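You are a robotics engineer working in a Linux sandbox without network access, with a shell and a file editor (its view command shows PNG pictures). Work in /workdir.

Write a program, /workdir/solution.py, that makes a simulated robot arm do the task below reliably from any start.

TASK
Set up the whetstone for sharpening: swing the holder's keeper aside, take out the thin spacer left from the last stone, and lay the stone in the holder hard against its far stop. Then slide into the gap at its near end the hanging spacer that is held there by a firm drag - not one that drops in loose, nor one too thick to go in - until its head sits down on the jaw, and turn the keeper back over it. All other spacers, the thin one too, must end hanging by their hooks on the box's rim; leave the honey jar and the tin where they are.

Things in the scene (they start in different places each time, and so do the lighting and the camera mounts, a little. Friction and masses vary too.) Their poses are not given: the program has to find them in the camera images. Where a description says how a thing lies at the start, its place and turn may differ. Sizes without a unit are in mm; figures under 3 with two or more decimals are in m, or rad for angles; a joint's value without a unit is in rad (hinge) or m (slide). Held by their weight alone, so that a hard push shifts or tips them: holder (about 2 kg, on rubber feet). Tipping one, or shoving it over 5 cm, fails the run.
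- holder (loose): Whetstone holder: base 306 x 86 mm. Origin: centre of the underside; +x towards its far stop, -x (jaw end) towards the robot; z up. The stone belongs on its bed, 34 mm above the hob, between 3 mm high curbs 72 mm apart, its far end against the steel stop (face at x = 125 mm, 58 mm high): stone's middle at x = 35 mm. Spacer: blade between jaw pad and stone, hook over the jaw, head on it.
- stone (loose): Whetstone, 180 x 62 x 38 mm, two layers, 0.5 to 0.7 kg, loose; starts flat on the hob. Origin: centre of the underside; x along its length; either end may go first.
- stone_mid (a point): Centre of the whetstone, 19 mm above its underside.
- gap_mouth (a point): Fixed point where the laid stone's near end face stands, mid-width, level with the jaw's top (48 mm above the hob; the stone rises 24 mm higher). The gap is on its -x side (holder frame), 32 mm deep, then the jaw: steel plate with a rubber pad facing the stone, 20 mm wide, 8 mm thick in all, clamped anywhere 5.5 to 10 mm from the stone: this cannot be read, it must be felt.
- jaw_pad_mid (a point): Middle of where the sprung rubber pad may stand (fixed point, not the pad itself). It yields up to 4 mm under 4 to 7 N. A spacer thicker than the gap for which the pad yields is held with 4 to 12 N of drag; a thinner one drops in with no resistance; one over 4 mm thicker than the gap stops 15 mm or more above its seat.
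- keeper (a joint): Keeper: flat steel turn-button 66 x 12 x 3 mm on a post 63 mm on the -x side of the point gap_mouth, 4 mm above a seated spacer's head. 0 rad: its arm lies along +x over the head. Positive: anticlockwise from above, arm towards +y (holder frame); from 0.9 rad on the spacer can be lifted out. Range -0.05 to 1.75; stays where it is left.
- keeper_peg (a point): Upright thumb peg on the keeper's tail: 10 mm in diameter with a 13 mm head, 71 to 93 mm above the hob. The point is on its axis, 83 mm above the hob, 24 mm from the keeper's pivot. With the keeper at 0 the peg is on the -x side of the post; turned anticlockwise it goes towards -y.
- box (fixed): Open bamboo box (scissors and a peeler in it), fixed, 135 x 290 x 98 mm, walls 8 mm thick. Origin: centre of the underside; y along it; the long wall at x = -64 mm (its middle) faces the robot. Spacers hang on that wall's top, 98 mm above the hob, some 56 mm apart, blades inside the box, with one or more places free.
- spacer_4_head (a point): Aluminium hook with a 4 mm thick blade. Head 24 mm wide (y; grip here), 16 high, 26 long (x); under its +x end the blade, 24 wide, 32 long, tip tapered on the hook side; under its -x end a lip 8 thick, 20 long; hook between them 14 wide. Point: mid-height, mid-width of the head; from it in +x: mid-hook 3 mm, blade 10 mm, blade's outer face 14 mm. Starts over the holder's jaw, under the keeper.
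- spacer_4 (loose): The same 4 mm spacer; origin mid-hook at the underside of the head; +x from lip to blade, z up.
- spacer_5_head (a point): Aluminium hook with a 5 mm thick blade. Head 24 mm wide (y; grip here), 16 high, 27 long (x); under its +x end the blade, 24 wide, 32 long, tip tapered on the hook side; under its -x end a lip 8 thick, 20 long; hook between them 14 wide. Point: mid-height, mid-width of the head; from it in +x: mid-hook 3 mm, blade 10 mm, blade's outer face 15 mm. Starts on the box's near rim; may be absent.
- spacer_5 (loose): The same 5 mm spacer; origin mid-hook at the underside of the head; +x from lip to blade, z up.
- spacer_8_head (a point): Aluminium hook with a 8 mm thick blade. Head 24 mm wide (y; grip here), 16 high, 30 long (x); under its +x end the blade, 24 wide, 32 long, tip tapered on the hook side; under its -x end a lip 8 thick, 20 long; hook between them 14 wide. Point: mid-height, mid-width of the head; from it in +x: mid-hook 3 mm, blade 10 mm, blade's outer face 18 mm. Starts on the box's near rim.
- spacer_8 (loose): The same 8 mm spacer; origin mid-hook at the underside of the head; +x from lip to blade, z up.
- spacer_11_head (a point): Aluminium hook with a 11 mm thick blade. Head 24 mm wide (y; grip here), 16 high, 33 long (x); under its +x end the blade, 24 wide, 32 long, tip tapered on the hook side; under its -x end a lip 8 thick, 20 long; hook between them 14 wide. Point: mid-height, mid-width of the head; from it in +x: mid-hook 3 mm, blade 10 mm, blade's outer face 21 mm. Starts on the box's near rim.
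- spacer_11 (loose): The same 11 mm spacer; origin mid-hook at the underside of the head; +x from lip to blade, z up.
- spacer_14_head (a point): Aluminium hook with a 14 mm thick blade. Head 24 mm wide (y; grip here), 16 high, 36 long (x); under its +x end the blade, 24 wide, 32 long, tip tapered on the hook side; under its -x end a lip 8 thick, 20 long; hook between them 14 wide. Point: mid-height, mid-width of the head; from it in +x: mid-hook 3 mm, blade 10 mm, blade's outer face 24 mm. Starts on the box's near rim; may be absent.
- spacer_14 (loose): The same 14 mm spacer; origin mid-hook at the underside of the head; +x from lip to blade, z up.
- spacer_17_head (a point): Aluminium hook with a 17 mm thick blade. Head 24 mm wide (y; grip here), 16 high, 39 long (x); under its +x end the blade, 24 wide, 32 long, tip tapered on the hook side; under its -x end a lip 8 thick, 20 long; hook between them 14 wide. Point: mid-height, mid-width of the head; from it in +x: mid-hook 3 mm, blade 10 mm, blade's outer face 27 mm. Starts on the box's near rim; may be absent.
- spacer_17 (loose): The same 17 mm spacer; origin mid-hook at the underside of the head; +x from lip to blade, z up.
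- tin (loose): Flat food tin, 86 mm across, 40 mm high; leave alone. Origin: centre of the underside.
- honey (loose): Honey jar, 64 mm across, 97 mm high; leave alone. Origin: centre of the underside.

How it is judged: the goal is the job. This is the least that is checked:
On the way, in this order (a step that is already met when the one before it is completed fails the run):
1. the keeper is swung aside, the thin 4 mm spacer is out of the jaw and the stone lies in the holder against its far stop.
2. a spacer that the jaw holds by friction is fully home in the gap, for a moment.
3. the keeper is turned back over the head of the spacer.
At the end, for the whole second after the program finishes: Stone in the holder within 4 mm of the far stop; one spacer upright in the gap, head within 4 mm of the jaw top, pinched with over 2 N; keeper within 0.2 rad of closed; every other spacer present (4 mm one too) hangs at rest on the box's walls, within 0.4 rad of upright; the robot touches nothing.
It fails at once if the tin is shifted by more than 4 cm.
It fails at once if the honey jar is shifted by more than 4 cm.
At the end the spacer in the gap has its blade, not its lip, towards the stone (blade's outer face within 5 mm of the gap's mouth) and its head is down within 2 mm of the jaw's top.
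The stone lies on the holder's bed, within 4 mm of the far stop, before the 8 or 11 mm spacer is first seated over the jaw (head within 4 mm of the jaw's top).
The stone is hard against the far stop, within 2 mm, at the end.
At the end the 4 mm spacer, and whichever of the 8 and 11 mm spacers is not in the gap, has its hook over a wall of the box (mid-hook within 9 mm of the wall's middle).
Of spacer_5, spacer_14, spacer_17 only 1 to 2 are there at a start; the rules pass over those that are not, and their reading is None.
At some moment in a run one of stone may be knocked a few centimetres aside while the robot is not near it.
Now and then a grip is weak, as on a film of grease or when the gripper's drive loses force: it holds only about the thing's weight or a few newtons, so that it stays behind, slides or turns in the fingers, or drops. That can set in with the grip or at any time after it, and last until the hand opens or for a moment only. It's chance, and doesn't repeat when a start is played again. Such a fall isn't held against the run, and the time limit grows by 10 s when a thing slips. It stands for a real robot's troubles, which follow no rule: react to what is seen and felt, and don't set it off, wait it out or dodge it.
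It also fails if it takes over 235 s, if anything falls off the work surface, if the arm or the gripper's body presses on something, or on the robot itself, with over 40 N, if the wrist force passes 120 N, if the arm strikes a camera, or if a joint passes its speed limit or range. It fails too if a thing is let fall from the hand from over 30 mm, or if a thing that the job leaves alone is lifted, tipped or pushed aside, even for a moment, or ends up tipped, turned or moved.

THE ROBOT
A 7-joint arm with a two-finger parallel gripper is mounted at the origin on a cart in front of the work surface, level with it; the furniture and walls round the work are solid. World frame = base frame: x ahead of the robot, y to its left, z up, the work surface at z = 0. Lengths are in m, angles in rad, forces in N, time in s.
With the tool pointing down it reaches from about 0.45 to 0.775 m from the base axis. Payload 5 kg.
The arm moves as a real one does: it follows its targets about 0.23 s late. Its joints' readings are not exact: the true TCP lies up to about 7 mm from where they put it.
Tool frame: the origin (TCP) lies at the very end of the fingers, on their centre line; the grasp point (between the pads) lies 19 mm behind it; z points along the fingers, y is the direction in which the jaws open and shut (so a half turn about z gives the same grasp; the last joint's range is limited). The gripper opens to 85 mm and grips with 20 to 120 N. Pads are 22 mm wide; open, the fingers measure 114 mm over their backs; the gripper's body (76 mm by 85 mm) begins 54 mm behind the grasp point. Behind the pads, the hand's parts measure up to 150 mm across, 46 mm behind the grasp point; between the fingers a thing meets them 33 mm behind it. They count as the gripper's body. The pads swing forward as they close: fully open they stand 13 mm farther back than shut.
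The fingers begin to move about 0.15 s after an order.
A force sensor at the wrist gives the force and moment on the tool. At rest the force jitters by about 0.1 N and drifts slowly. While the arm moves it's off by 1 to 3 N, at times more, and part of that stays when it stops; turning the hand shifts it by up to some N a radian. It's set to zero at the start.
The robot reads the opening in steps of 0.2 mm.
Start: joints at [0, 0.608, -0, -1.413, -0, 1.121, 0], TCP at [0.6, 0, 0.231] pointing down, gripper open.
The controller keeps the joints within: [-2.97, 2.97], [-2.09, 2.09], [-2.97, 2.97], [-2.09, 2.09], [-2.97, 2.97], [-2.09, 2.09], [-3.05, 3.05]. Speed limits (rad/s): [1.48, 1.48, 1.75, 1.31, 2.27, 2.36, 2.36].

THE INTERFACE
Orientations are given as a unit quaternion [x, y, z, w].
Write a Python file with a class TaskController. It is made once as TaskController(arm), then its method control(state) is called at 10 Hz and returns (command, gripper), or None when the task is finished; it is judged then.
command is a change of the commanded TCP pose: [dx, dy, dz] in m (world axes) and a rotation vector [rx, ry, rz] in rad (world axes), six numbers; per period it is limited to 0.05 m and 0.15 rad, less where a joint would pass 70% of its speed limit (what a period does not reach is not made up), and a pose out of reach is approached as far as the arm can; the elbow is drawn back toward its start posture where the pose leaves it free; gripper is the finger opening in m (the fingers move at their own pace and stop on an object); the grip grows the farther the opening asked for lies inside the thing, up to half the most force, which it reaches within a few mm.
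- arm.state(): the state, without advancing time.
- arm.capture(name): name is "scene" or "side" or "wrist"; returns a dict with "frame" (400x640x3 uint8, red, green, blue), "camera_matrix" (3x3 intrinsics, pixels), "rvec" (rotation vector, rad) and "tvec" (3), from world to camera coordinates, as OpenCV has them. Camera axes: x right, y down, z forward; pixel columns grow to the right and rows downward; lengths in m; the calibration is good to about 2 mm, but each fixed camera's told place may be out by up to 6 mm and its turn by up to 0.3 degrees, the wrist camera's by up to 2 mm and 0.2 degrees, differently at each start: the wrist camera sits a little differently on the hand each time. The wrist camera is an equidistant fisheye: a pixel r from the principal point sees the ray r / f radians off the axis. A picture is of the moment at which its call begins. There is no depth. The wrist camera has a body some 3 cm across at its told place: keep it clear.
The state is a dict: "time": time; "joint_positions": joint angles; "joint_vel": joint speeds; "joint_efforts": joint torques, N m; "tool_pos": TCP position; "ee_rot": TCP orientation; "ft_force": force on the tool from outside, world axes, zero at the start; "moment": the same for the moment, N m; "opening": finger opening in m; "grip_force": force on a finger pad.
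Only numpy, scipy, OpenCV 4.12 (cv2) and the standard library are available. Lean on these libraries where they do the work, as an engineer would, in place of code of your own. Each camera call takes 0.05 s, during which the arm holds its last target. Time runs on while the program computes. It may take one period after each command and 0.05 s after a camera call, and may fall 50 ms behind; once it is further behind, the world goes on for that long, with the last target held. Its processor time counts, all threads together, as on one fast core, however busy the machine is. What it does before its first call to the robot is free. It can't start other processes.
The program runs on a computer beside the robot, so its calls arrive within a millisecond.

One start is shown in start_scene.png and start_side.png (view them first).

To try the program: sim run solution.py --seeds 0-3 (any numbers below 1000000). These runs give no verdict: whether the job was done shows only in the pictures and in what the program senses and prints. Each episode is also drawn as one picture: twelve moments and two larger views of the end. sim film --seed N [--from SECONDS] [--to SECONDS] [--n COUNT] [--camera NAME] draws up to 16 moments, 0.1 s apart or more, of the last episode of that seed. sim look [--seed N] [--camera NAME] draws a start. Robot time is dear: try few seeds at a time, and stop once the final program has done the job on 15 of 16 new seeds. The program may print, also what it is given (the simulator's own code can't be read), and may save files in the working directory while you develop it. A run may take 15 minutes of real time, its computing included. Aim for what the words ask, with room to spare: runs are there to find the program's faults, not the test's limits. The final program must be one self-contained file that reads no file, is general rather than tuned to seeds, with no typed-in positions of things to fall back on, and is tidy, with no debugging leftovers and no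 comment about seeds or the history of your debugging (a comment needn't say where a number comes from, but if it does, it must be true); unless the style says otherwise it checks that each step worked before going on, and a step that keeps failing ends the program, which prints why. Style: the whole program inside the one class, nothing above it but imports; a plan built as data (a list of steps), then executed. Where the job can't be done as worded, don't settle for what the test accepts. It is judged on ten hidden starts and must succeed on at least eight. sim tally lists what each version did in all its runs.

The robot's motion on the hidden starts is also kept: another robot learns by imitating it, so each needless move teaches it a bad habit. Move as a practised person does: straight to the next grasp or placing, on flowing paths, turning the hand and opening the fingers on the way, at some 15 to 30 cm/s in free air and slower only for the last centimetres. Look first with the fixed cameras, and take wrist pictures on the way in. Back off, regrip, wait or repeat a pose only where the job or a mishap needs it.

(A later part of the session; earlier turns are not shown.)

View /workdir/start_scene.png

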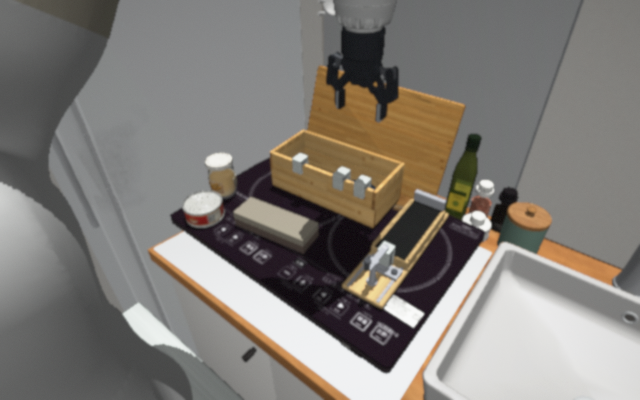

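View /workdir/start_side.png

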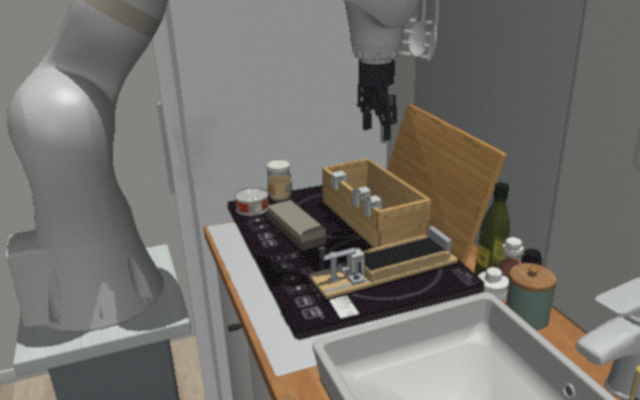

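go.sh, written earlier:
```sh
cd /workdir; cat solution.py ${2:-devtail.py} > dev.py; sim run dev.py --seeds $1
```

```bash
cd /workdir && wc -l solution.py && cat solution.py | sed -n 1,470p
```

```bash
cd /workdir && sed -n 471,1000p solution.py
```

```bash
cd /workdir && cat devtail.py go.sh ed.py lg.py w.py; ls; sim tally
```

```text
938 solution.py
from itertools import combinations, permutations, product
from types import SimpleNamespace

import cv2
import numpy as np
from scipy.ndimage import gaussian_filter1d
from scipy.signal import find_peaks
from scipy.spatial.transform import Rotation
from scipy.stats import norm, qmc


class TaskController:
    """Sets up the whetstone holder.

    Things are modelled as a few blocks each and fitted to edges in the pictures. Poses are 4x4 matrices
    in the frame the joints report; a thing is measured again with the wrist camera on the way to it, so
    most of the arm's own error drops out. The hand frame has its origin at the TCP, x towards the wrist
    camera, the jaws along y and z up. Steps and moves are generators that yield one command per period.
    """

    class Setback(Exception):
        """A step did not work; the plan goes on from the step `resume`, or repeats this one."""

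        def __init__(self, reason, resume=None):
            super().__init__(reason)
            self.resume = resume

    # Blocks: x, y and z limits in mm, and what they look like. OPAQUE ones only hide what is behind them.
    DARK, WOOD, METAL, STONE, OPAQUE = range(5)
    ALBEDO = np.array([0.15, 0.75, 0.9, 0.75, 0.15])
    WARMTH = np.array([0.0, 1.0, 0.0, 0.3, 0.0])
    HOLDER = [(-155, 151, -43, 43, 5, 13, WOOD), (-53, 125, -40, 40, 13, 33.9, WOOD),
              (-53, 125, -32.5, 32.5, 33, 34, DARK), (125, 137, -34.5, 34.5, 13, 58, METAL),
              (-48, 120, 36, 40, 33.9, 37, WOOD), (-48, 120, -40, -36, 33.9, 37, WOOD)]
    FITTINGS = [(-89, -62, -35, 35, 13, 18, METAL), (-71, -63, -10, 10, 18, 48, METAL),
                (-123, -113, -5, 5, 13, 67, METAL)]
    KEEPER = [(-24, 46, -6, 6, 68, 71, METAL), (-8, 8, -8, 8, 67, 74, OPAQUE), (-31, -17, -7, 7, 67, 93, OPAQUE)]
    BOX = [(-67.5, -59.5, -145, 145, 0, 98, WOOD), (59.5, 67.5, -145, 145, 0, 98, WOOD),
           (-59.5, 59.5, -145, -137, 0, 98, WOOD), (-59.5, 59.5, 137, 145, 0, 98, WOOD),
           (-59.5, 59.5, -137, 137, 0, 8, WOOD)]
    WHETSTONE = [(-90, 90, -31, 31, 0, 38, STONE)]
    TIN = [(-44, 44, -22, 22, 0, 40, OPAQUE), (-22, 22, -44, 44, 0, 40, OPAQUE), (-36, 36, -36, 36, 0, 40, OPAQUE)]

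    # Places in the holder's and the box's frames, m.
    STONE_X, BED_Z, GAP_X, JAW_Z, PIVOT_X, PEG_RADIUS = 0.035, 0.034, -0.055, 0.048, -0.118, 0.024
    WALL_X, RIM_Z = -0.0635, 0.098
    KEEPER_OPEN = 1.3

    # The part of the work surface that is searched, and the trial offsets with which a fit starts.
    AREA, CELL = (0.28, 0.86, -0.36, 0.42), 0.005
    SCATTER = np.vstack([np.zeros(7), norm.ppf(qmc.Halton(7, scramble=False).random(600)[1:])])

    FAST, MEDIUM, SLOW, TURN_RATE, RADIAL_SPEED = 0.25, 0.16, 0.09, 1.0, 0.18
    LEAD = 0.8
    HAND_LENGTH, SHOULDER_Z, NEAREST_WRIST = 0.3, 0.36, 0.42
    NARROW, WIDE = 0.038, 0.073
    MARGIN = 0.005
    TRIES = 5

    def __init__(self, arm):
        self.arm = arm
        self.plan = [
            ("survey the scene", self.survey, ()),
            ("swing the keeper aside", self.turn_keeper, (self.KEEPER_OPEN,)),
            ("hang up the spacer from the jaw", self.clear_away, ()),
            ("lay the stone", self.lay_stone, ()),
            ("fit a spacer", self.fit_spacer, ()),
            ("close the keeper", self.turn_keeper, (0.0,)),
            ("check the result", self.finish, ()),
        ]
        self.state = self.aim = self.trail = self.sent = None
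        self.opening = 0.085
        self.floor = 0.0            # the TCP rises to this height before it next moves sideways
        self.camera_shift = 0.0     # sideways error of the wrist camera, as seen on things in the hand
        self.casts = {}             # the light's colour, per camera
        self.holder = self.box = self.tin = self.held = None
        self.keeper = 0.0
        self.stone = SimpleNamespace(name="stone", parts=self.WHETSTONE, width=0.062, on=None, pose=None, misses=0)
        self.spacers = []
        self.script = self.execute()

    def control(self, state):
        self.state = state
        return next(self.script, None)

    def execute(self):
        self.aim = self.sent = self.to_vector(self.hand_pose(self.state))
        self.trail = np.tile(self.aim, (4, 1))
        names = [name for name, _, _ in self.plan]
        failures = dict.fromkeys(names, 0)
        index = 0
        while index < len(self.plan):
            name, action, arguments = self.plan[index]
            try:
                yield from action(*arguments) or ()
                index += 1
            except self.Setback as setback:
                failures[name] += 1
                print(f"{self.state['time']:.1f} s, {name}: {setback}")
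                if failures[name] >= self.TRIES:
                    print(f"Giving up: could not {name}.")
                    return
                index = names.index(setback.resume or name)

    # ------------------------------------------------------------------ steps

    def survey(self):
        views = [self.look(name) for name in ("scene", "side", "wrist")]
        self.find_fixtures(views)
        self.spacers = [self.new_spacer(4, "holder", self.frame(self.GAP_X - 0.012, 0, self.JAW_Z))]
        self.find_stone(views)
        self.find_tin(views[:2])
        self.find_hanging(views[0], views[2])

    def turn_keeper(self, goal):
        """Push the thumb peg round with the inside of one finger."""
        start = self.keeper
        side = np.sign(goal - start)
        if self.keeper_is_at(goal):
            return

        def beside_peg(angle, z, slack):
            peg = self.holder @ self.frame(self.PIVOT_X, 0, z, angle) @ self.frame(-self.PEG_RADIUS, 0, 0, -angle / 2)
            offset = -side * (self.NARROW / 2 - 0.0055 - slack) - self.camera_shift
            return self.within_reach(peg @ self.frame(0, offset))

        yield from self.reach(lambda: beside_peg(start, 0.081, 0.006), 0.028, self.watch_holder, 0.112, self.NARROW, 1)
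        self.floor = 0.104
        yield from self.move([beside_peg(angle, 0.081, 0.0) for angle in np.linspace(start, goal, 7)], 0.04,
                             lambda *_: self.guard(0, 25))
        yield from self.pause(2)
        self.keeper = goal
        yield from self.move([beside_peg(goal, 0.086, 0.003), beside_peg(goal, 0.106, 0.004)], self.SLOW)
        self.see_keeper(self.look("wrist"), start)
        if not self.keeper_is_at(goal):
            raise self.Setback(f"the keeper stands at {self.keeper:.2f} rad")

    def clear_away(self, but=None):
        """Hang every spacer on the box that is not there yet, the one in the hand first."""
        for spacer in sorted(self.spacers, key=lambda s: s is not self.held):
            if spacer.on != "box" and spacer is not but:
                yield from self.pick_spacer(spacer)
                yield from self.hang(spacer)

    def lay_stone(self):
        yield from self.clear_away()
        if not self.held:
            yield from self.pick_stone()

        def over_bed():
            return self.carry_pose(self.holder @ self.frame(self.STONE_X - 0.0025, 0, self.BED_Z + 0.0025))

        yield from self.reach(over_bed, 0.045, self.watch_holder, 0.135, settle=3)
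        self.floor = 0.09
        yield from self.feel(self.holder[:3, 0], 0.009, 2.0)
        yield from self.feel(-self.holder[:3, 2], 0.009, 3.0)
        yield from self.release("holder", 0.070, 0.02)
        view = self.look("wrist")
        self.watch_holder(view)
        if not self.stone_is_home(view):
            raise self.Setback("the stone is not against the stop")

    def fit_spacer(self):
        """Feel for the right spacer, from the 8 mm one on: after a loose one a thicker, after a jam a thinner."""
        while True:
            thinnest = max([s.size for s in self.spacers if s.verdict == "loose"], default=4)
            thickest = min([s.size for s in self.spacers if s.verdict == "thick"], default=np.inf)
            untried = [s for s in self.spacers if thinnest < s.size < thickest and s.size < 17]
            if not untried:
                for spacer in self.spacers:
                    spacer.verdict = None
                raise self.Setback("the jaw holds none of the spacers")
            spacer = min(untried, key=lambda s: (s.on == "box", abs(s.size - 8.5)))
            yield from self.clear_away(but=spacer)
            yield from self.pick_spacer(spacer)
            spacer.verdict = yield from self.try_in_gap(spacer)
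            if spacer.verdict == "held":
                return

    def finish(self):
        yield from self.move([self.shifted(self.to_pose(self.aim), 0.02)], self.SLOW)
        view = self.look("wrist")
        self.watch_holder(view)
        if not self.stone_is_home(view):
            raise self.Setback("the stone has left its place", "swing the keeper aside")
        yield from self.pause(3)

    # ------------------------------------------------------------------ handling

    def pick_stone(self):
        stone = self.stone
        scene = self.look("scene")
        if stone.on is None or self.home_in(scene, [self.where(stone)], stone.parts, self.bodies(stone))[1] < 0.55:
            self.find_stone([scene, self.look("side"), self.look("wrist")])
        pose = self.where(stone)
        if pose[:3, 0] @ self.frame(yaw=self.aim[3] / 2)[:3, 0] < 0:
            pose = pose @ self.frame(yaw=np.pi)
        self.put(stone, "hob", pose)
        along, room = self.plan_stone_grasp(pose)
        if room < self.MARGIN:
            yield from self.slide_stone_clear()
            along, room = self.plan_stone_grasp(self.where(stone))
            if room < self.MARGIN / 2:
                raise self.Setback("there is no room for the hand at the stone")
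        yield from self.reach(lambda: self.stone_grasp(self.where(stone), along), 0.085 if room < 0.025 else 0.06,
                              self.watch_stone, 0.12, self.WIDE)
        self.floor = 0.115
        yield from self.grip(stone, 0.012)

    def stone_grasp(self, pose, along):
        return self.within_reach(pose @ self.frame(along, -self.camera_shift, 0.003))

    def plan_stone_grasp(self, pose):
        """The place nearest the stone's middle that leaves the hand room beside the box, and that room."""
        places = (0, -0.008, 0.008, -0.016, 0.016)
        rooms = [self.room(self.hand_points(self.stone_grasp(pose, along), self.WIDE)) for along in places]
        best = np.argmax(np.minimum(rooms, self.MARGIN + 0.002))
        return places[best], rooms[best]

    def slide_stone_clear(self):
        """Press on the stone with the fingertips and slide it the shortest way to where it can be gripped."""
        stone, opening = self.stone, 0.016
        rim = self.apply(self.where(stone), self.outline(stone.parts, 0.02)[0])
        rim = rim[rim[:, 2] > self.where(stone)[2, 3] + 0.03] - [0, 0, 0.03]
        for length, bearing in product(np.arange(0.01, 0.07, 0.006), np.arange(0, 2 * np.pi, np.pi / 8)):
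            shift = length * np.array([np.cos(bearing), np.sin(bearing), 0])
            grasp = self.stone_grasp(self.frame(*shift) @ self.where(stone), 0)
            if (self.room(self.hand_points(grasp, self.WIDE)) > self.MARGIN + 0.005
                    and self.room(rim + shift) >= min(self.room(rim), 0.015)):
                break
        else:
            raise self.Setback("there is no free place to slide the stone to")
        yield from self.reach(lambda: self.within_reach(self.where(stone) @ self.frame(z=0.041)), 0.04,
                              self.watch_stone, 0.13, opening)
        zero, start, down = self.state["ft_force"], self.state["tool_pos"], np.array([0, 0, -1.0])
        yield from self.feel(down, 0.010, 5.0, 0.0005)
        periods = int(length / 0.003) + 1
        for count in range(periods + 3):
            press = np.clip((34 - (self.state["ft_force"] - zero)[2]) * 8e-6, -0.0003, 0.0003)
            yield from self.nudge(shift / periods * (count < periods) + down * press)
        self.stone.pose = self.frame(*(self.state["tool_pos"] - start)[:2]) @ self.stone.pose
        yield from self.move([self.shifted(self.to_pose(self.aim), 0.02)], self.SLOW)
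        self.opening, self.floor = self.WIDE, 0.0
        yield from self.pause(2)
        self.watch_stone(self.look("wrist"), 1)

    def pick_spacer(self, spacer):
        if spacer is self.held:
            return
        if spacer.on is None:
            yield from self.find_spacer(spacer)
        on_box = spacer.on == "box"
        sightings = []

        def watch(view):
            (self.watch_box if on_box else self.watch_holder)(view)
            sightings.append(self.see(view, spacer, [0.002, 0.0015, 0, 0, 0, 0.01, 0], 7))

        def grasp():
            return self.where(spacer) @ self.frame(-0.003, -self.camera_shift, 0.0042)

        yield from self.reach(grasp, 0.028, watch, 0.135 if on_box else 0.104, self.NARROW)
        self.floor = self.aim[2] + 0.045
        yield from self.grip(spacer, 0.0018)

    def hang(self, spacer):
        taken = np.array([s.pose[1, 3] for s in self.spacers if s.on == "box"])
        places = np.arange(-0.114, 0.1145, 0.001)
        room = np.abs(places[:, None] - taken).min(1)
        merit = np.minimum(room, 0.051) - 0.01 * places
        if self.stone.on == "hob":
            x, y, _ = self.apply(np.linalg.inv(self.box), self.stone.pose[:3, 3])
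            merit -= 0.003 * (self.WALL_X - x < 0.1) * (np.abs(places - y) < 0.045)
        place = self.frame(self.WALL_X, places[np.argmax(merit)], self.RIM_Z)
        yield from self.reach(lambda: self.carry_pose(self.shifted(self.box @ place, 0.0015)), 0.045,
                              self.watch_box, 0.16)
        self.floor = 0.125
        yield from self.release("box", self.NARROW, 0.02)
        spacer.pose = place
        seen = self.see(self.look("wrist"), spacer, [0.002, 0.002, 0, 0, 0.05, 0.02, 0], 8)
        if not seen or abs(spacer.pose[0, 3] - self.WALL_X) > 0.006:
            spacer.on = None
            raise self.Setback(f"the {spacer.name} does not hang on the rim")

    def try_in_gap(self, spacer):
        """Slide the blade down the stone's end. Returns "loose" or "thick" with the spacer still in the
        hand, or "held" with it seated and let go."""
        seat = self.frame(self.GAP_X - 0.007 - spacer.size / 1000, 0, self.JAW_Z)
        home = []

        def watch(view):
            self.watch_holder(view)
            home.append(self.stone_is_home(view))

        yield from self.reach(lambda: self.carry_pose(self.holder @ seat @ self.frame(-0.002, 0, 0.046)), 0.026,
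                              watch, 0.16, settle=0)
        self.floor = self.aim[2] + 0.016
        if not any(home[-3:]):
            raise self.Setback("the stone has left its place", "lay the stone")
        grasped = spacer.pose
        verdict, drag = yield from self.slide_down(spacer)
        self.watch_held(self.look("wrist"))
        slipped = np.linalg.norm((spacer.pose - grasped)[:3, 3]) > 0.003
        print("gap", spacer.size, verdict, drag, slipped, self.height_over_jaw(spacer))
        if verdict in ("loose", "thick") and not slipped:
            return verdict
        self.floor = 0.095
        yield from self.release("holder", self.NARROW, 0.02)
        spacer.pose = self.frame(*seat[:2, 3], max(spacer.pose[2, 3], self.JAW_Z))
        self.see(self.look("wrist"), spacer, [0.0005, 0.001, 0.004 if slipped else 0.001, 0, 0.01, 0.01, 0], 10)
        if verdict != "held" or slipped or spacer.pose[2, 3] > self.JAW_Z + 0.004:
            raise self.Setback(f"the {spacer.name} slipped in the fingers or is not home")
        return verdict

    def slide_down(self, spacer):
        """Find the stone's face on the way down, then follow it without side force and judge the drag."""
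        ahead, up = self.holder[:3, 0], self.holder[:3, 2]
        unloaded, drags, crept, touched = [], [], 0.0, False
        while True:
            height = self.height_over_jaw(spacer)
            if height > 0.05 or len(unloaded) < 2:
                unloaded.append(self.state["ft_force"])
            force = self.state["ft_force"] - np.mean(unloaded[-4:], 0)
            if 0.003 < height < 0.009:
                drags.append(force @ up)
            drag = np.median(drags) if drags else 0.0
            if height < 0.005 and drag < 2.2:
                self.yield_along(up)
                return "loose", drag
            if force @ up > (drag + 6 if height < 0.004 else 24) or height < -0.004:
                self.yield_along(up, 0.0003)
                return ("held" if abs(height) < 0.004 else "thick" if 0.012 < height < 0.031 else "unsure"), drag
            sideways = np.clip(force @ ahead * 0.00003, -0.0004, 0.0004) if touched else 0.0007
            if not touched:
                crept += sideways
                if force @ ahead < -1.2 or crept > 0.0075:
                    touched, sideways = True, 0.0
                    self.yield_along(ahead)
            to_go = height + self.aim[2] - self.state["tool_pos"][2] - (0.003 if touched else 0.035)
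            yield from self.nudge(ahead * sideways - up * np.clip(to_go / 2, 0.0005 * touched, 0.003))

    def height_over_jaw(self, spacer):
        return (np.linalg.inv(self.holder) @ self.where(spacer))[2, 3] - self.JAW_Z

    def grip(self, thing, squeeze):
        self.opening = thing.width - squeeze
        for _ in range(10):
            yield from self.pause(1)
            if self.state["grip_force"] > 10 and self.state["opening"] < thing.width + 0.002:
                break
        if abs(self.state["opening"] - thing.width) > 0.003 or self.state["grip_force"] < 10:
            self.opening = thing.width + 0.012
            yield from self.pause(3)
            raise self.Setback(f"the fingers have no firm hold on the {thing.name}")
        self.held = thing
        thing.last = thing.on, thing.pose
        self.put(thing, "hand", self.where(thing))
        thing.pose[1, 3] = self.camera_shift

    def release(self, on, opening, rise):
        thing, self.held, self.opening = self.held, None, opening
        self.put(thing, on, self.where(thing))
        for _ in range(10):
            yield from self.pause(1)
            if self.state["opening"] > thing.width + 0.002:
                break
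        yield from self.move([self.to_pose(self.aim) @ self.frame(z=rise)], 0.12)

    def check_hold(self):
        """The fingers close up when the thing between them is gone."""
        thing = self.held
        if thing and self.state["opening"] < thing.width - 0.0025 and self.state["grip_force"] < 5:
            thing.pose, thing.on, self.held = self.where(thing), None, None
            self.halt()
            self.opening = thing.width + 0.014
            yield from self.pause(5)
            raise self.Setback(f"the {thing.name} slipped out of the fingers")

    def carry_pose(self, place):
        """The hand pose that brings the held thing to `place`."""
        return place @ np.linalg.inv(self.held.pose)

    def hand_points(self, hand, opening):
        """The outer corners of the fingers, their linkage, the gripper's body and the wrist camera."""
        half, tip = opening * 500, self.setback(opening) * 1000
        corners = [(11, half + 8, tip), (9, half + 15, tip + 5), (10, half + 17, tip + 32), (13, half + 32.5, tip + 45),
                   (13, half + 32.5, tip + 57), (9, 69, 105), (38, 43, 96)]
        points = [(x * sx, y * sy, z) for x, y, z in corners for sx in (-1, 0, 1) for sy in (-1, 1)]
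        points += [(80 + x, 15 + y, 128) for x in (-15, 15) for y in (-15, 15)]
        return self.apply(hand, np.array(points) / 1000)

    def room(self, points):
        """How far these points stay from everything but the stone if they come straight down to where they are."""
        least = np.inf
        for pose, parts in self.bodies(self.stone):
            limits = np.array(parts)[:, None, :6] / 1000
            local = self.apply(np.linalg.inv(pose), points)
            outside = np.maximum(np.maximum(limits[..., 0:4:2] - local[:, :2], local[:, :2] - limits[..., 1:4:2]), 0)
            least = min(least, np.maximum(np.linalg.norm(outside, axis=-1), local[:, 2] - limits[..., 5]).min())
        return least

    # ------------------------------------------------------------------ motion

    def send(self, aim):
        """One control period. Averaging the last aims blends the moves into each other, and leading the
        result a little makes up for part of the arm's lag."""
        self.aim = aim
        self.trail = np.vstack([self.trail[1:], aim])
        target = self.trail[1:].mean(0) + self.LEAD * (self.trail[-1] - self.trail[0]) / 3
        step = target - self.sent
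        target = self.sent + step / max(1, np.linalg.norm(step[:3]) / 0.04, np.linalg.norm(step[3:]) / 0.135)
        turn = Rotation.from_euler("ZYX", target[3:]) * Rotation.from_euler("ZYX", self.sent[3:]).inv()
        command = np.r_[target[:3] - self.sent[:3], turn.as_rotvec()]
        self.sent = target
        yield command, self.opening
        yield from self.check_hold()

    def pause(self, periods):
        for _ in range(periods):
            yield from self.send(self.aim)

    def nudge(self, shift):
        yield from self.send(self.aim + np.r_[shift, 0, 0, 0])

    def yield_along(self, direction, extra=0.0):
        """Take the target back, along one direction, to where the hand really is."""
        direction = np.r_[direction, 0, 0, 0]
        here = np.r_[self.state["tool_pos"], 0, 0, 0]
        self.trail = self.trail + np.outer((here - self.trail) @ direction + extra, direction)
        self.aim = self.trail[-1]

    def halt(self):
        self.aim = self.sent
        self.trail = np.tile(self.aim, (4, 1))

    def guard(self, zero, limit):
        if np.linalg.norm(self.state["ft_force"] - zero) > limit:
            for direction in np.eye(3):
                self.yield_along(direction, 0.002 * direction[2])
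            raise self.Setback("the hand ran into something")

    def move(self, poses, speeds, steer=None):
        """Flow through the poses. steer(periods left, legs done), if given, is called every period and may
        return a correction to the path."""
        points = np.array([self.aim, *map(self.to_vector, poses)])
        legs = np.diff(points, axis=0)
        radial = np.abs(np.diff(np.hypot(points[:, 0], points[:, 1])))
        times = np.cumsum(np.r_[0, np.max([np.linalg.norm(legs[:, :3], axis=1) / speeds, radial / self.RADIAL_SPEED,
                                           np.linalg.norm(legs[:, 3:], axis=1) / self.TURN_RATE], 0) + 1e-6])
        periods = int(np.ceil(times[-1] / 0.1))
        for count in range(1, periods + 1):
            now = times[-1] * count / periods
            aim = np.array([np.interp(now, times, axis) for axis in points.T])
            correction = steer(periods - count, np.interp(now, times, np.arange(len(times)))) if steer else None
            yield from self.send(aim if correction is None else aim + correction)

    def reach(self, goal, drop, watch, ceiling, opening=None, settle=2):
        """Rise clear, arch over at no less than `ceiling` and come in along the fingers for the last `drop`
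        to goal(), which is kept up to date by showing wrist pictures to watch() on the way."""
        end = self.to_vector(goal())
        first, last = self.aim.copy(), self.to_vector(self.within_reach(goal() @ self.frame(z=drop)))
        first[2] = max(first[2], self.floor)
        arch = first + np.outer([0.08, 0.92], last - first)
        if np.linalg.norm((last - first)[:2]) > 0.03:
            arch[:, 2] = np.maximum(arch[:, 2], ceiling)
        elif first[2] < last[2]:
            first[2] = arch[:, 2] = last[2]
        correction, forces = np.zeros(6), []

        def steer(left, leg):
```

```text
            if leg < 4.2 or len(forces) < 2:
                forces.append(self.state["ft_force"])
            if len(forces) > 5:
                self.guard(np.median(forces[-4:], 0), 8)
            if opening and leg > 1.5:
                self.opening = opening
            if left % 3 == 0 and leg > 1:
                watch(self.look("wrist"))
                correction[:] = self.to_vector(goal()) - end
            return correction * np.clip(leg - 2, 0, 1)

        self.floor = last[2]
        poses = [self.to_pose(vector) for vector in (first, *arch, last, end)]
        yield from self.move(poses, np.array([self.MEDIUM, 0.2, self.FAST, self.MEDIUM, self.SLOW]), steer)
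        for _ in range(settle):
            self.guard(np.median(forces[-4:], 0), 8)
            yield from self.pause(1)

    def feel(self, direction, travel, force, press=0.0):
        """Creep until something pushes back, and stay there lightly."""
        zero = self.state["ft_force"]
        for _ in range(int(travel / 0.0007)):
            yield from self.nudge(direction * 0.0007)
            if (zero - self.state["ft_force"]) @ direction > force:
                self.yield_along(direction, press)
                yield from self.pause(1)
                return

    def within_reach(self, pose):
        """Tilt the hand about its tip, wrist outwards, if the wrist would come too close to the shoulder."""
        wrist = self.apply(pose, [0, 0, self.HAND_LENGTH])
        short = self.NEAREST_WRIST - np.linalg.norm(wrist - [0, 0, self.SHOULDER_Z])
        axis = np.array([-wrist[1], wrist[0], 0]) / np.hypot(*wrist[:2])
        tilted = pose.copy()
        tilted[:3, :3] = Rotation.from_rotvec(axis * max(short, 0) / self.HAND_LENGTH).as_matrix() @ pose[:3, :3]
        return tilted

    # ------------------------------------------------------------------ keeping track of things

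    def new_spacer(self, size, on, pose):
        spacer = SimpleNamespace(width=0.024, on=on, pose=pose, verdict=None, readings=[])
        self.resize(spacer, size)
        return spacer

    def resize(self, spacer, size):
        spacer.size, spacer.name, outer = size, f"{size:.0f} mm spacer", 7 + size
        spacer.parts = [(-15, outer, -12, 12, 0, 16, self.METAL), (-15, -7, -12, 12, -20, 0, self.METAL),
                        (7, outer, -12, 12, -22, 0, self.METAL), (7 + size / 2, outer, -12, 12, -32, -22, self.METAL)]

    def support(self, on):
        if on == "hand":
            return self.hand_pose(self.state)
        return {"box": self.box, "holder": self.holder}.get(on, np.eye(4))

    def where(self, thing):
        return self.support(thing.on) @ thing.pose

    def put(self, thing, on, pose):
        """Note that a thing, whose pose in the world is given, now goes with `on`."""
        thing.on, thing.pose = on, np.linalg.inv(self.support(on)) @ pose

    def bodies(self, *skip):
        """All that is known to stand somewhere, as (pose, blocks), but for the things or blocks given."""
        fixtures = [(self.box, self.BOX), (self.holder, self.HOLDER), (self.holder, self.FITTINGS),
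                    (self.holder @ self.frame(self.PIVOT_X, yaw=self.keeper), self.KEEPER), (self.tin, self.TIN)]
        return ([(pose, parts) for pose, parts in fixtures if pose is not None and all(parts is not s for s in skip)]
                + [(self.where(t), t.parts) for t in (self.stone, *self.spacers)
                   if t.on and all(t is not s for s in skip)])

    def home_in(self, view, guesses, parts, others):
        """Fit an upright thing from rough guesses; returns the best pose and the share of its edges found."""
        rough = [self.fit(view, pose, parts, others, [0.006, 0.006, 0, 0, 0, 0.04, 0], 0.015, 10) for pose in guesses]
        best = max(rough, key=lambda result: result.seen)
        best = self.fit(view, best.pose, parts, others, [0.002, 0.002, 0.002 * view.fisheye, 0, 0, 0.01, 0], 0.008, 4)
        return best.pose, best.seen

    def find_fixtures(self, views):
        wrist, yaws = views[2], np.arange(-0.6, 0.61, 0.05)
        wood = [self.likeness(view, self.WOOD) for view in views]
        walls = np.min([self.plan_view(views[i], wood[i], z) for i in (0, 1) for z in (0.01, 0.09)], 0)
        guesses = self.search((walls + self.plan_view(wrist, wood[2], self.RIM_Z)) / 2, yaws, 8,
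                              [(-90, 80, -165, 165, -1), (-67, 67, -145, 145, 1), (-50, 50, -125, 125, 0)])
        self.box, box_seen = self.home_in(wrist, guesses, self.BOX, [])
        lit = np.mean([self.plan_view(view, np.maximum(image, self.ramp(view.light, 62, 82)), self.BED_Z)
                       for view, image in zip(views, wood)], 0)
        guesses = self.search(lit, yaws, 4, [
            (-150, 140, -30, 30, 2), (-50, 120, -40, 40, 3), (-90, -65, -30, 30, 4), (-50, 120, -30, 30, -1),
            (-160, 120, 60, 70, -1), (-160, 120, -75, -62, -1), (-190, -170, -45, 45, -1)])
        holder, holder_seen = self.home_in(views[0], guesses, self.HOLDER, [(self.box, self.BOX)])
        self.holder, _ = self.home_in(wrist, [holder], self.HOLDER, [(self.box, self.BOX)])
        print("fix", box_seen, holder_seen, _)
        if min(box_seen, holder_seen) < 0.4:
            raise self.Setback("the box or the holder is not to be seen")

    def find_stone(self, views):
        stone = self.stone
        stone.on = None
        beige = [self.likeness(view, self.STONE) for view in views]
        top, below = (np.min([self.plan_view(view, image, z) for view, image in zip(views[:2], beige)], 0)
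                      for z in (0.037, 0.022))
        evidence = (top + np.minimum(top, below) + self.plan_view(views[2], beige[2], 0.037)) / 3
        guesses = self.search(evidence, np.arange(0, np.pi, 0.1), 5, [(-105, 105, -46, 46, -1), (-90, 90, -31, 31, 1)])
        pose, seen = self.home_in(views[0], guesses, stone.parts, self.bodies())
        print("stone", seen)
        if seen < 0.3:
            raise self.Setback("the stone is not to be seen")
        self.put(stone, "hob", pose)
        self.see(views[2], stone, [0.005, 0.005, 0, 0, 0, 0.02, 0], 12)

    def find_tin(self, views):
        """The tin is a light disc with a red label under it."""
        red = [self.ramp(view.rgb[..., 0] / (view.rgb[..., 1] + 10), 1.5, 1.9) for view in views]
        label = np.min([cv2.dilate(self.plan_view(view, image, 0.02), np.ones((21, 21), np.uint8))
                        for view, image in zip(views, red)], 0)
        lid = np.min([self.plan_view(view, self.likeness(view, self.METAL), 0.04) for view in views], 0)
        solid = np.min([self.plan_view(view, self.ramp(view.rgb[..., 0], 70, 90), z)
                        for view in views for z in (0.01, 0.038)], 0)
        self.tin = self.search(solid * (1 + lid) / 2, [0], 1, [
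            (-70, 70, -70, 70, -1), (-48, 48, -48, 48, 0), (-41, 41, -20, 20, 1), (-20, 20, -41, 41, 1),
            (-31, 31, -31, 31, 1)], label)[0]

    def find_hanging(self, scene, wrist):
        places = np.arange(-0.135, 0.135, 0.002)
        top = np.stack(np.meshgrid(np.linspace(-0.011, 0.008, 4), np.linspace(-0.01, 0.01, 5), [0.016]), -1)
        points = top.reshape(-1, 3) + [self.WALL_X, 0, self.RIM_Z] + places[:, None, None] * [0, 1, 0]
        metal = sum(self.sample(self.likeness(view, self.METAL), self.project(view, self.apply(box, points))).mean(1)
                    for view, box in ((wrist, self.box), (scene, self.home_in(scene, [self.box], self.BOX, [])[0])))
        peaks = find_peaks(gaussian_filter1d(metal / 2, 2), height=0.5, distance=18)[0]
        if not 2 <= len(peaks) <= 5:
            raise self.Setback("the spacers on the box are not to be made out")
        self.spacers += [self.new_spacer(11, "box", self.frame(self.WALL_X, places[i], self.RIM_Z)) for i in peaks]
        for spacer in self.spacers[1:]:
            result = self.fit(wrist, self.where(spacer), spacer.parts, self.bodies(spacer),
                              [0.0015, 0.003, 0, 0, 0, 0.02, 0.003], 0.002, 8)
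            self.put(spacer, "box", result.pose)
            self.resize(spacer, np.clip(11 + result.thicker * 1000, 4, 18))
        self.gauge(wrist)

    def gauge(self, view):
        """Measure the hanging spacers' blades, and name them from all readings so far: each size is there
        once at most, and 8 and 11 always."""
        spacers = self.spacers[1:]
        for spacer in spacers:
            if spacer.on == "box":
                result = self.fit(view, self.where(spacer), spacer.parts, self.bodies(spacer),
                                  [0.0012, 0.001, 0, 0, 0, 0.01, 0.002], 0.003, 7)
                if result.seen > 0.6:
                    self.put(spacer, "box", result.pose)
                spacer.readings.append((spacer.size + result.thicker * 1000, result.seen ** 2 / result.variance))
        costs = [{size: sum(weight * min(abs(value - size), 3) for value, weight in spacer.readings)
                  for size in (5, 8, 11, 14, 17)} for spacer in spacers]
        orders = [order for others in combinations((5, 14, 17), len(spacers) - 2)
                  for order in permutations((8, 11, *others))]
        for spacer, size in zip(spacers, min(orders, key=lambda order: sum(map(dict.get, costs, order)))):
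            self.resize(spacer, size)

    def find_spacer(self, spacer):
        """Look for a spacer that got away: it may have stayed behind, or have fallen where it was going."""
        view = self.look("wrist")
        spacer.on, spacer.pose = spacer.last
        if not self.see(view, spacer, [0.002, 0.002, 0.003, 0, 0.05, 0.02, 0], 10, 0.6):
            spacer.on = None
            raise self.Setback(f"the {spacer.name} is not to be seen")
        yield from self.pause(0)

    def see(self, view, thing, sigma, reach, least=0.4):
        """Update a thing's pose from a picture, if it is seen about where it should be."""
        result = self.fit(view, self.where(thing), thing.parts, self.bodies(thing), sigma, thing.width / 12, reach)
        if result.seen > least:
            self.put(thing, thing.on, result.pose)
        return result.seen > least

    def watch_holder(self, view):
        self.watch_held(view)
        result = self.fit(view, self.holder, self.HOLDER, self.bodies(self.HOLDER),
                          [0.002, 0.002, 0.001, 0, 0, 0.008, 0], 0.008, 6)
        if result.seen > 0.4:
            self.holder = result.pose

    def watch_box(self, view):
        self.watch_held(view)
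        result = self.fit(view, self.box, self.BOX, self.bodies(self.BOX), [0.002, 0.002, 0.001, 0, 0, 0.008, 0], 0.012, 6)
        if result.seen > 0.4:
            self.box = result.pose
            if self.stone.on != "holder":
                self.gauge(view)

    def watch_stone(self, view, patience=2):
        self.watch_box(view)
        seen = self.see(view, self.stone, [0.004, 0.004, 0.001, 0, 0, 0.02, 0], 10)
        self.stone.misses = 0 if seen else self.stone.misses + 1
        if self.stone.misses >= patience:
            self.stone.on, self.stone.misses = None, 0
            self.halt()
            raise self.Setback("the stone is not where it was")

    def watch_held(self, view):
        """Follow the held thing if it slides or turns between the fingers."""
        thing = self.held
        if not thing:
            return
        pose, others = self.where(thing), self.bodies(thing)
        pivot = self.apply(np.linalg.inv(thing.pose), [0, 0, 0.012])
        if thing is self.stone:
            sigma, reach = [0.003, 0.001, 0.001, 0, 0.008, 0.004, 0], 12
        else:
            sigma, reach = [0.0004, 0.001, 0.0004, 0, 0.006, 0.006, 0], 4
        still = self.fit(view, pose, thing.parts, others, sigma, min(thing.width / 12, 0.003), reach, pivot)
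        if still.seen > 0.7:
            x, y, _ = (np.linalg.inv(self.support("hand")) @ still.pose)[:3, 3]
            self.camera_shift = thing.pose[1, 3] = (self.camera_shift + y) / 2
            if thing is self.stone:
                thing.pose[0, 3] = x
        if still.seen > 0.85:
            return
        best = still
        for pitch in (0, -0.15, 0.15, -0.35, 0.35) if still.seen < 0.5 else (0,):
            turned = pose @ self.to_pose([*pivot, 0, pitch, 0]) @ self.frame(*-pivot)
            result = self.fit(view, turned, thing.parts, others, [sigma[0], 0.0005, 0.004, 0, 0.06, 0.004, 0],
                              thing.width / 12, 12, pivot)
            if result.seen > best.seen + 0.1 * bool(pitch):
                best = result
        if best.seen > max(0.65, still.seen + 0.15):
            print("slid", self.state["time"], still.seen, best.seen, self.to_vector(np.linalg.inv(pose) @ best.pose))
            self.put(thing, "hand", best.pose)

    def stone_is_home(self, view):
        if not self.see(view, self.stone, [0.002, 0.002, 0.001, 0.01, 0.01, 0.01, 0], 8):
            return False
        x, y, z, *turns = self.to_vector(np.linalg.inv(self.holder) @ self.where(self.stone))
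        self.P.append((self.state["time"], ("home", np.array([x, y, z, *turns]) * 1000)))
        return (abs(x - self.STONE_X) < 0.0017 and abs(y) < 0.0055 and abs(z - self.BED_Z) < 0.003
                and np.all(np.abs(turns) < [0.05, 0.02, 0.04]))

    def see_keeper(self, view, start):
        """Read the keeper's angle: near where it should be, or failing that anywhere along its way."""
        pivot, others = self.holder @ self.frame(self.PIVOT_X), self.bodies(self.KEEPER)
        results = [self.fit(view, pivot @ self.frame(yaw=angle), self.KEEPER, others,
                            [0.0007, 0.0007, 0, 0, 0, 0.08, 0], 0.002, 9) for angle in np.linspace(self.keeper, start, 7)]
        best = max(results, key=lambda result: result.seen + 0.15 * (result is results[0]))
        self.keeper = self.heading(np.linalg.inv(pivot) @ best.pose)
        print("keeper", self.keeper, best.seen)

    def keeper_is_at(self, goal):
        return self.keeper > 1.05 if goal else abs(self.keeper) < 0.12

    # ------------------------------------------------------------------ pictures

    def look(self, name):
        self.state = self.arm.state()
        return self.make_view(name, self.arm.capture(name), self.state)

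    def make_view(self, name, shot, state):
        rgb = shot["frame"].astype(np.float32)
        if name not in self.casts:
            pixels = rgb[::4, ::4].reshape(-1, 3)
            grey = pixels[(pixels.min(1) > 70) & (np.ptp(pixels, axis=1) < 0.2 * pixels.mean(1))]
            self.casts[name] = np.median(grey / grey.mean(1, keepdims=True), 0) if len(grey) else np.float32(1)
        rgb /= self.casts[name]
        half, tip = state["opening"] * 500, self.setback(state["opening"]) * 1000
        hand = [(-38, 38, -45, 45, 96, 300, self.OPAQUE)]
        for side, (x, inner, outer, low, high) in product((-1, 1), (
                (12, half, half + 9, tip - 1, tip + 40), (9, half, half + 17, tip + 4, tip + 40),
                (15, half, half + 25, tip + 40, 100), (19, half * 0.7, 75, tip + 55, 100))):
            hand.append((-x, x, *sorted((side * inner, side * outer)), low, high, self.OPAQUE))
        turn, matrix = cv2.Rodrigues(np.asarray(shot["rvec"], float))[0], shot["camera_matrix"]
        return SimpleNamespace(fisheye=name == "wrist", turn=turn, eye=-turn.T @ np.ravel(shot["tvec"]),
                               focal=matrix[0, 0], centre=matrix[:2, 2], hand=(self.hand_pose(state), hand), rgb=rgb,
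                               light=cv2.transform(rgb, np.full((1, 3), 1 / 3)), warm=rgb[..., 0] - rgb[..., 2])

    @staticmethod
    def project(view, points):
        p = (points - view.eye) @ view.turn.T
        if view.fisheye:
            r = np.maximum(np.hypot(p[..., 0], p[..., 1]), 1e-9)
            scale = np.arctan2(r, p[..., 2]) / r
        else:
            scale = 1 / p[..., 2]
        return p[..., :2] * (view.focal * scale)[..., None] + view.centre

    @staticmethod
    def rays(view, pixels):
        m = (pixels - view.centre) / view.focal
        r = np.maximum(np.linalg.norm(m, axis=-1, keepdims=True), 1e-9)
        angle = r if view.fisheye else np.arctan(r)
        return np.concatenate([m / r * np.sin(angle), np.cos(angle)], -1) @ view.turn

    @staticmethod
    def sample(image, pixels):
        uv = pixels.astype(np.float32)
        return cv2.remap(image, uv[..., 0], uv[..., 1], cv2.INTER_LINEAR)

    def likeness(self, view, material):
        """How much each pixel looks like the material, 0 to 1, in light or in shadow."""
        tint = view.warm / (3 * view.light + 30)
        if material == self.WOOD:
            return self.ramp(tint, 0.09, 0.14)
        if material == self.METAL:
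            return self.ramp(tint, 0.06, 0.03) * self.ramp(view.light, 55, 75)
        yellow = (view.rgb[..., 1] - view.rgb[..., 2]) / (3 * view.light + 30)
        return self.ramp(tint, 0.14, 0.10) * self.ramp(yellow, 0.010, 0.022) * self.ramp(view.light, 50, 70)

    def plan_view(self, view, image, z):
        """The picture laid onto the level plane at height z."""
        x0, x1, y0, y1 = self.AREA
        x, y = np.mgrid[x0:x1:self.CELL, y0:y1:self.CELL]
        return self.sample(image, self.project(view, np.stack([x, y, np.full(x.shape, z)], -1)))

    def search(self, evidence, yaws, count, patches, allowed=1.0):
        """The best few places and turns in a plan view for a pattern of weighted rectangles (mm)."""
        n = int(max(np.hypot(max(map(abs, p[:2])), max(map(abs, p[2:4]))) for p in patches) / 1000 / self.CELL) + 1
        u, v = np.mgrid[-n:n + 1, -n:n + 1] * self.CELL * 1000
        pattern = np.zeros(u.shape, np.float32)
        for x0, x1, y0, y1, weight in patches:
            pattern[(u >= x0) & (u <= x1) & (v >= y0) & (v <= y1)] = weight
        pattern /= np.where(pattern > 0, pattern[pattern > 0].sum(), -pattern[pattern < 0].sum())
        padded = np.pad(evidence.astype(np.float32), n)
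        turned = [cv2.warpAffine(pattern, cv2.getRotationMatrix2D((n, n), np.degrees(yaw), 1), u.shape) for yaw in yaws]
        scores = np.array([cv2.matchTemplate(padded, template, cv2.TM_CCORR) for template in turned]) * allowed
        poses = []
        for _ in range(count):
            k, i, j = np.unravel_index(scores.argmax(), scores.shape)
            poses.append(self.frame(self.AREA[0] + i * self.CELL, self.AREA[2] + j * self.CELL, 0, yaws[k]))
            scores[:, max(i - 2, 0):i + 3, max(j - 2, 0):j + 3] = -1
        return poses

    def cast(self, view, pixels, bodies):
        """Depth, material and expected brightness of what the models show at these pixels."""
        rays = self.rays(view, pixels)
        depth, material, facing = np.full(len(rays), np.inf), np.zeros(len(rays), int), np.ones(len(rays))
        for pose, parts in bodies:
            parts = np.array(parts, float)
            eye = (view.eye - pose[:3, 3]) @ pose[:3, :3]
            inverse = 1 / ((rays @ pose[:3, :3]).T[:, None, :] + 1e-12)
            a = (parts[:, 0:6:2] / 1000 - eye).T[..., None] * inverse
            b = (parts[:, 1:6:2] / 1000 - eye).T[..., None] * inverse
            enter = np.minimum(a, b)
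            near = enter.max(0)
            near[(near > np.maximum(a, b).min(0)) | (near < 0)] = np.inf
            hit = np.flatnonzero(near.min(0) < depth)
            part = near[:, hit].argmin(0)
            depth[hit], material[hit] = near[part, hit], parts[part, 6]
            facing[hit] = np.abs(pose[2, enter[:, part, hit].argmax(0)])
        return depth, material, self.ALBEDO[material] * (0.55 + 0.45 * facing)

    @staticmethod
    def outline(parts, spacing):
        """Points along the edges of the blocks, with the edges' directions."""
        points, along = [], []
        for part, axis in product(parts, range(3)):
            grid = list(np.reshape(part[:6], (3, 2)) / 1000)
            low, high = grid[axis] + [0.0015, -0.0015]
            if high - low >= 0.003:
                grid[axis] = np.linspace(low, high, int((high - low) / spacing) + 2)
                points.append(np.stack(np.meshgrid(*grid), -1).reshape(-1, 3))
                along.append(np.tile(np.eye(3)[axis], (len(points[-1]), 1)))
        return np.vstack(points), np.vstack(along)

    def edges(self, view, pose, parts, others, spacing, reach, pivot):
        """For every edge point that should show: how strong an edge of the expected kind the picture has
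        at each half pixel across it, and how many pixels each of the fit's parameters would move it."""
        local, along = self.outline(parts, spacing)
        world = self.apply(pose, local)
        pixels = self.project(view, world)
        bodies = [(pose, parts), view.hand, *others]
        keep = np.all((pixels > reach + 2) & (pixels < np.array(view.light.shape[::-1]) - reach - 3), 1)
        keep[keep] = self.cast(view, pixels[keep], bodies)[0] > np.linalg.norm(world[keep] - view.eye, axis=1) - 0.0005
        local, along, world, pixels = local[keep], along[keep], world[keep], pixels[keep]
        slope = np.stack([self.project(view, world + 1e-4 * pose[:3, i]) - pixels for i in range(3)], 1) / 1e-4
        normal = np.einsum("ni,nij->nj", along, slope)[:, ::-1] * [1, -1]
        normal /= np.linalg.norm(normal, axis=1, keepdims=True) + 1e-9

        # What lies on either side decides whether to look for a step in colour or in brightness.
        probes = pixels + np.array([-1.8, -0.3, 0.3, 1.8])[:, None, None] * normal
        _, material, shade = (a.reshape(4, -1) for a in self.cast(view, probes.reshape(-1, 2), bodies))
        warmth, brightness = self.WARMTH[material] * 4, np.log(shade) * 2
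        by_colour = np.abs(warmth[2] - warmth[1]) > np.minimum(np.abs(brightness[2] - brightness[1]) - 0.5, 2).clip(0)
        expected = np.where(by_colour, warmth, brightness)
        step = expected[2] - expected[1]
        keep = ((np.abs(step) > 0.8) & (np.abs(expected[3] - expected[0] - step) < 0.4)
                & np.all(material != self.OPAQUE, 0))
        if not keep.any():
            return [], []
        local, slope, pixels, normal, by_colour, step = (
            a[keep] for a in (local, slope, pixels, normal, by_colour, step))
        line = pixels[:, None] + np.arange(-2 * reach - 2, 2 * reach + 3)[:, None] / 2 * normal[:, None]
        profile = np.where(by_colour[:, None], self.sample(view.warm, line), self.sample(view.light, line))
        shift = np.einsum("nij,nj->ni", slope, normal)
        jacobian = np.c_[shift, np.cross(local - pivot, shift), shift[:, 0] * (local[:, 0] > 0.0075)]
        return (profile[:, 4:] - profile[:, :-4]) * np.sign(step)[:, None], jacobian

    def fit(self, view, pose, parts, others, sigma, spacing, reach, pivot=np.zeros(3)):
        """Move a model by up to `reach` pixels onto the edges in a picture. sigma is the doubt in its x, y
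        and z, in its turns about them through `pivot`, and in a spacer's thickness."""
        sigma = np.array(sigma, float) + 1e-7
        response, jacobian = self.edges(view, pose, parts, others, spacing, reach, pivot)
        if len(response) < 12:
            return SimpleNamespace(pose=pose, seen=0.0, thicker=0.0, variance=1.0)
        rows, last, scaled = np.arange(len(response)), response.shape[1] - 1, jacobian * sigma

        # First the trial offset that meets the most edges, then robust least squares on the edges near it.
        merit = (response.clip(0) / (response.clip(0) + 25)).astype(np.float32)
        merit[:, [0, -1]] = 0
        best = np.zeros(7)
        for spread in (1.0, 0.5, 0.25):
            trials = best + spread * self.SCATTER
            column = np.clip(trials @ (2 * scaled.T) + last / 2 + 0.5, 0, last).astype(np.int32)
            best = trials[np.argmax(merit[rows, column].mean(1) - 0.004 * (trials ** 2).sum(1))]
        for window in (4, 3, 2):
            centre = np.rint(2 * scaled @ best + last / 2).astype(int)
            near = np.clip(centre[:, None] + np.arange(-window, window + 1), 1, last - 1)
            peak = near[rows, response[rows[:, None], near].argmax(1)]
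            left, top, right = (response[rows, peak + i] for i in (-1, 0, 1))
            offset = (peak - last / 2 + 0.5 * (right - left) / np.maximum(2 * top - left - right, 1e-3)) / 2
            trust = self.ramp(top, 5, 17) * (top >= np.maximum(left, right))
            for _ in range(3):
                weight = 0.7 * trust / (1 + ((offset - scaled @ best) / 0.5) ** 2)
                information = scaled.T @ (scaled * weight[:, None]) + np.eye(7)
                best = np.linalg.solve(information, scaled.T @ (weight * offset))
        change, move = best * sigma, self.frame(*(pivot + best[:3] * sigma[:3]))
        move[:3, :3] = Rotation.from_rotvec(change[3:6]).as_matrix()
        return SimpleNamespace(pose=pose @ move @ self.frame(*-pivot), thicker=change[6],
                               seen=np.mean(trust * (np.abs(offset - scaled @ best) < 1.0)),
                               variance=np.linalg.inv(information)[6, 6])

    # ------------------------------------------------------------------ geometry

    @staticmethod
    def frame(x=0.0, y=0.0, z=0.0, yaw=0.0):
        c, s = np.cos(yaw), np.sin(yaw)
        return np.array([[c, -s, 0, x], [s, c, 0, y], [0, 0, 1, z], [0, 0, 0, 1.0]])

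    @staticmethod
    def to_vector(pose):
        """x, y, z, yaw, pitch, roll."""
        return np.r_[pose[:3, 3], Rotation.from_matrix(pose[:3, :3]).as_euler("ZYX")]

    @staticmethod
    def to_pose(vector):
        pose = np.eye(4)
        pose[:3, :3], pose[:3, 3] = Rotation.from_euler("ZYX", vector[3:]).as_matrix(), vector[:3]
        return pose

    @staticmethod
    def hand_pose(state):
        pose = np.eye(4)
        pose[:3, :3], pose[:3, 3] = Rotation.from_quat(state["ee_rot"]).as_matrix() * [1, -1, -1], state["tool_pos"]
        return pose

    def shifted(self, pose, height):
        return self.frame(z=height) @ pose

    @staticmethod
    def apply(pose, points):
        return np.asarray(points) @ pose[:3, :3].T + pose[:3, 3]

    @staticmethod
    def heading(pose):
        return np.arctan2(pose[1, 0], pose[0, 0])

    @staticmethod
    def setback(opening):
        """How far the fingertips stand behind the TCP at this opening."""
        return 0.013 * (max(opening - 0.009, 0.0) / 0.076) ** 2

    @staticmethod
    def ramp(values, low, high):
        return np.clip((values - low) / (high - low), 0, 1)
```

```text

import pickle, time, copy, traceback, builtins
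Base = TaskController
class TaskController(Base):
    def __init__(s, arm):
        np.set_printoptions(precision=4,suppress=True,legacy='1.25')
        s.L=[]; s.S=[]; s.P=[]; s.F=[]; s.f=None; s.w=''; s.n=0
        global print
        def pr(*a):
            s.P.append((s.state['time'],a)); builtins.print(*[round(x,4) if isinstance(x,float) else x for x in a])
        print=pr
        Base.__init__(s, arm)
    def stack(s):
        g=s.script; n=[]
        while g is not None and hasattr(g,'gi_code'): n.append(g.gi_code.co_name); g=g.gi_yieldfrom
        return '/'.join(n[1:-1])
    def make_view(s,name,shot,state):
        if s.f is None:
            key=f"{abs(shot['tvec'][0])*1e5:.0f}"; s.f=open(f'd/r_{key}.pkl','wb'); builtins.print('log',key)
        s.n+=1
        s.S.append(dict(shot,name=name,state=state,w=s.w,mem=pickle.loads(pickle.dumps({k:getattr(s,k) for k in ('holder','box','stone','keeper','spacers','held','camera_shift','tin','casts')}))))
        return Base.make_view(s,name,shot,state)
    def fit(s,view,pose,parts,*a,**k):
        r=Base.fit(s,view,pose,parts,*a,**k); s.F.append((s.n-1,tuple(parts[0][:2]),pose,r)); return r
    def tamper(s,st,r): return r
    def control(s, st):
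        t=time.process_time()
        try: r=s.tamper(st,Base.control(s,st))
        except Exception: builtins.print(traceback.format_exc()); r=None
        s.w=s.stack()
        s.L.append(dict(st,ref=s.aim,sent=s.sent,op=s.opening,w=s.w,cpu=time.process_time()-t))
        if s.held and st['grip_force']<12 and 'grip' not in s.w: builtins.print('  weak',round(st['time'],1),s.held.name,round(st['grip_force'],1),st['opening'])
        if r is None:
            for n in ('scene','side','wrist'): s.look(n)
        pickle.dump((s.S,s.L,s.P,s.F),s.f); s.f.flush(); s.L=[]; s.S=[]; s.P=[]; s.F=[]
        return r
cd /workdir; cat solution.py ${2:-devtail.py} > dev.py; sim run dev.py --seeds $1
s=open('solution.py').read()
def rep(a,b,new):
    global s
    i=s.index(a);j=s.index(b,i);s=s[:i]+new+s[j:]
def r(a,b):
    global s
    assert s.count(a)==1,(a,s.count(a));s=s.replace(a,b)
def save(): open('solution.py','w').write(s)
import sys,pickle,numpy as np
np.set_printoptions(precision=1,suppress=True,linewidth=220,floatmode='fixed')
from ld import load;S,L,P,F=load(sys.argv[1])
a,b=(float(x) for x in sys.argv[2:4])
for l in L:
    if a<=l['time']<=b: print(f"{l['time']:.2f}",l['ref'][:3]*1e3,(l['tool_pos']-l['ref'][:3])*1e3,f"y{l['ref'][3]:.2f}",l['ft_force'],f"o{l['opening']*1e3:.1f} g{l['grip_force']:.0f} c{l['cpu']*1e3:.0f}",l['w'][-28:])
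import sys,pickle,numpy as np,cv2,importlib
np.set_printoptions(precision=1,suppress=True,linewidth=220)
cv2.setNumThreads(1)
from solution import TaskController as TC
class Arm:
    def state(s): return s.st
from ld import load
def at(s):
    a=Arm();a.st=s['state'];c=TC(a);c.state=a.st
    import copy
    for k,v in copy.deepcopy(s['mem']).items(): setattr(c,k,v)
    return c,c.make_view(s['name'],s,s['state'])
def pv(c,T): v=c.to_vector(T);return np.r_[v[:3]*1e3,np.degrees(v[3:])]
def crop(s,box=(190,130,510,370),k=2,c=None,v=None,bodies=()):
    x0,y0,x1,y1=box
    im=cv2.resize(s['frame'][y0:y1,x0:x1,::-1],None,fx=k,fy=k,interpolation=cv2.INTER_CUBIC)
    for T,parts in bodies:
        P=c.apply(T,c.outline(parts,.002)[0]);px=c.project(v,P)
        ok=c.cast(v,px,[(T,parts),v.hand])[0]>np.linalg.norm(P-v.eye,axis=1)-.0005
        for p in px[ok]: cv2.circle(im,tuple(np.rint(((p-[x0,y0]+.5)*k-.5)*4).astype(int)),2,(0,0,255),-1,shift=2)
    cv2.putText(im,f"{s['state']['time']:.1f}",(3,15),0,.5,(0,255,0));return im
def grid(ims,n,f='a.png'):
    ims=ims+[0*ims[0]]*(-len(ims)%n);cv2.imwrite(f,np.vstack([np.hstack(ims[i:i+n]) for i in range(0,len(ims),n)]))
if __name__=='__main__':
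    S=load(sys.argv[1])[0];ims=[]
    W=[s for s in S if s['name']=='wrist']
    for t in sys.argv[2:]:
        s=min(W,key=lambda s:abs(s['state']['time']-float(t)));c,v=at(s)
        ims.append(crop(s,c=c,v=v,bodies=[b for b in c.bodies(c.BOX,c.HOLDER,c.FITTINGS)]))
    grid(ims,3)
a.png
b.png
d
dev.py
devtail.py
ed.py
go.sh
keys.txt
ld.py
lg.py
o10.png
o12.png
o14.png
o4.png
p1_0.png
p1_1.png
p1_2.png
pics
probe0.py
probe1.py
scene.png
side.png
solution.py
start_scene.png
start_side.png
t1.py
t2.py
t3.py
t4.py
t5.py
t6.py
u.py
v0.py
v1.py
v2.py
v3.py
vis.py
w.py
wrist.png
version 1, probe0.py: 6 runs, on seeds 0-5; peak wrist force 0 N, highest fall 0 mm, largest shift of a thing to be left alone 0 mm
version 2, probe1.py: 3 runs, on seeds 0-2; peak wrist force 1 N, highest fall 0 mm, largest shift of a thing to be left alone 0 mm
version 3, dev.py: 1 runs, on seeds 1; peak wrist force 41 N, highest fall 0 mm, largest shift of a thing to be left alone 0 mm
version 4, dev.py: 8 runs, on seeds 2-9; peak wrist force 134 N, highest fall 0 mm, largest shift of a thing to be left alone 0 mm
version 5, probe0.py: 40 runs, on seeds 0-39; peak wrist force 0 N, highest fall 0 mm, largest shift of a thing to be left alone 0 mm
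version 6, dev.py: 4 runs, on seeds 4,7,12,37; peak wrist force 0 N, highest fall 0 mm, largest shift of a thing to be left alone 0 mm
version 7, dev.py: 4 runs, on seeds 4,7,12,37; peak wrist force 128 N, highest fall 0 mm, largest shift of a thing to be left alone 0 mm
version 8, dev.py: 4 runs, on seeds 7,10,35,37; peak wrist force 50 N, highest fall 0 mm, largest shift of a thing to be left alone 0 mm
version 9, dev.py: 3 runs, on seeds 7,10,37; peak wrist force 64 N, highest fall 1 mm, largest shift of a thing to be left alone 0 mm
The program as it stands hasn't run.
```

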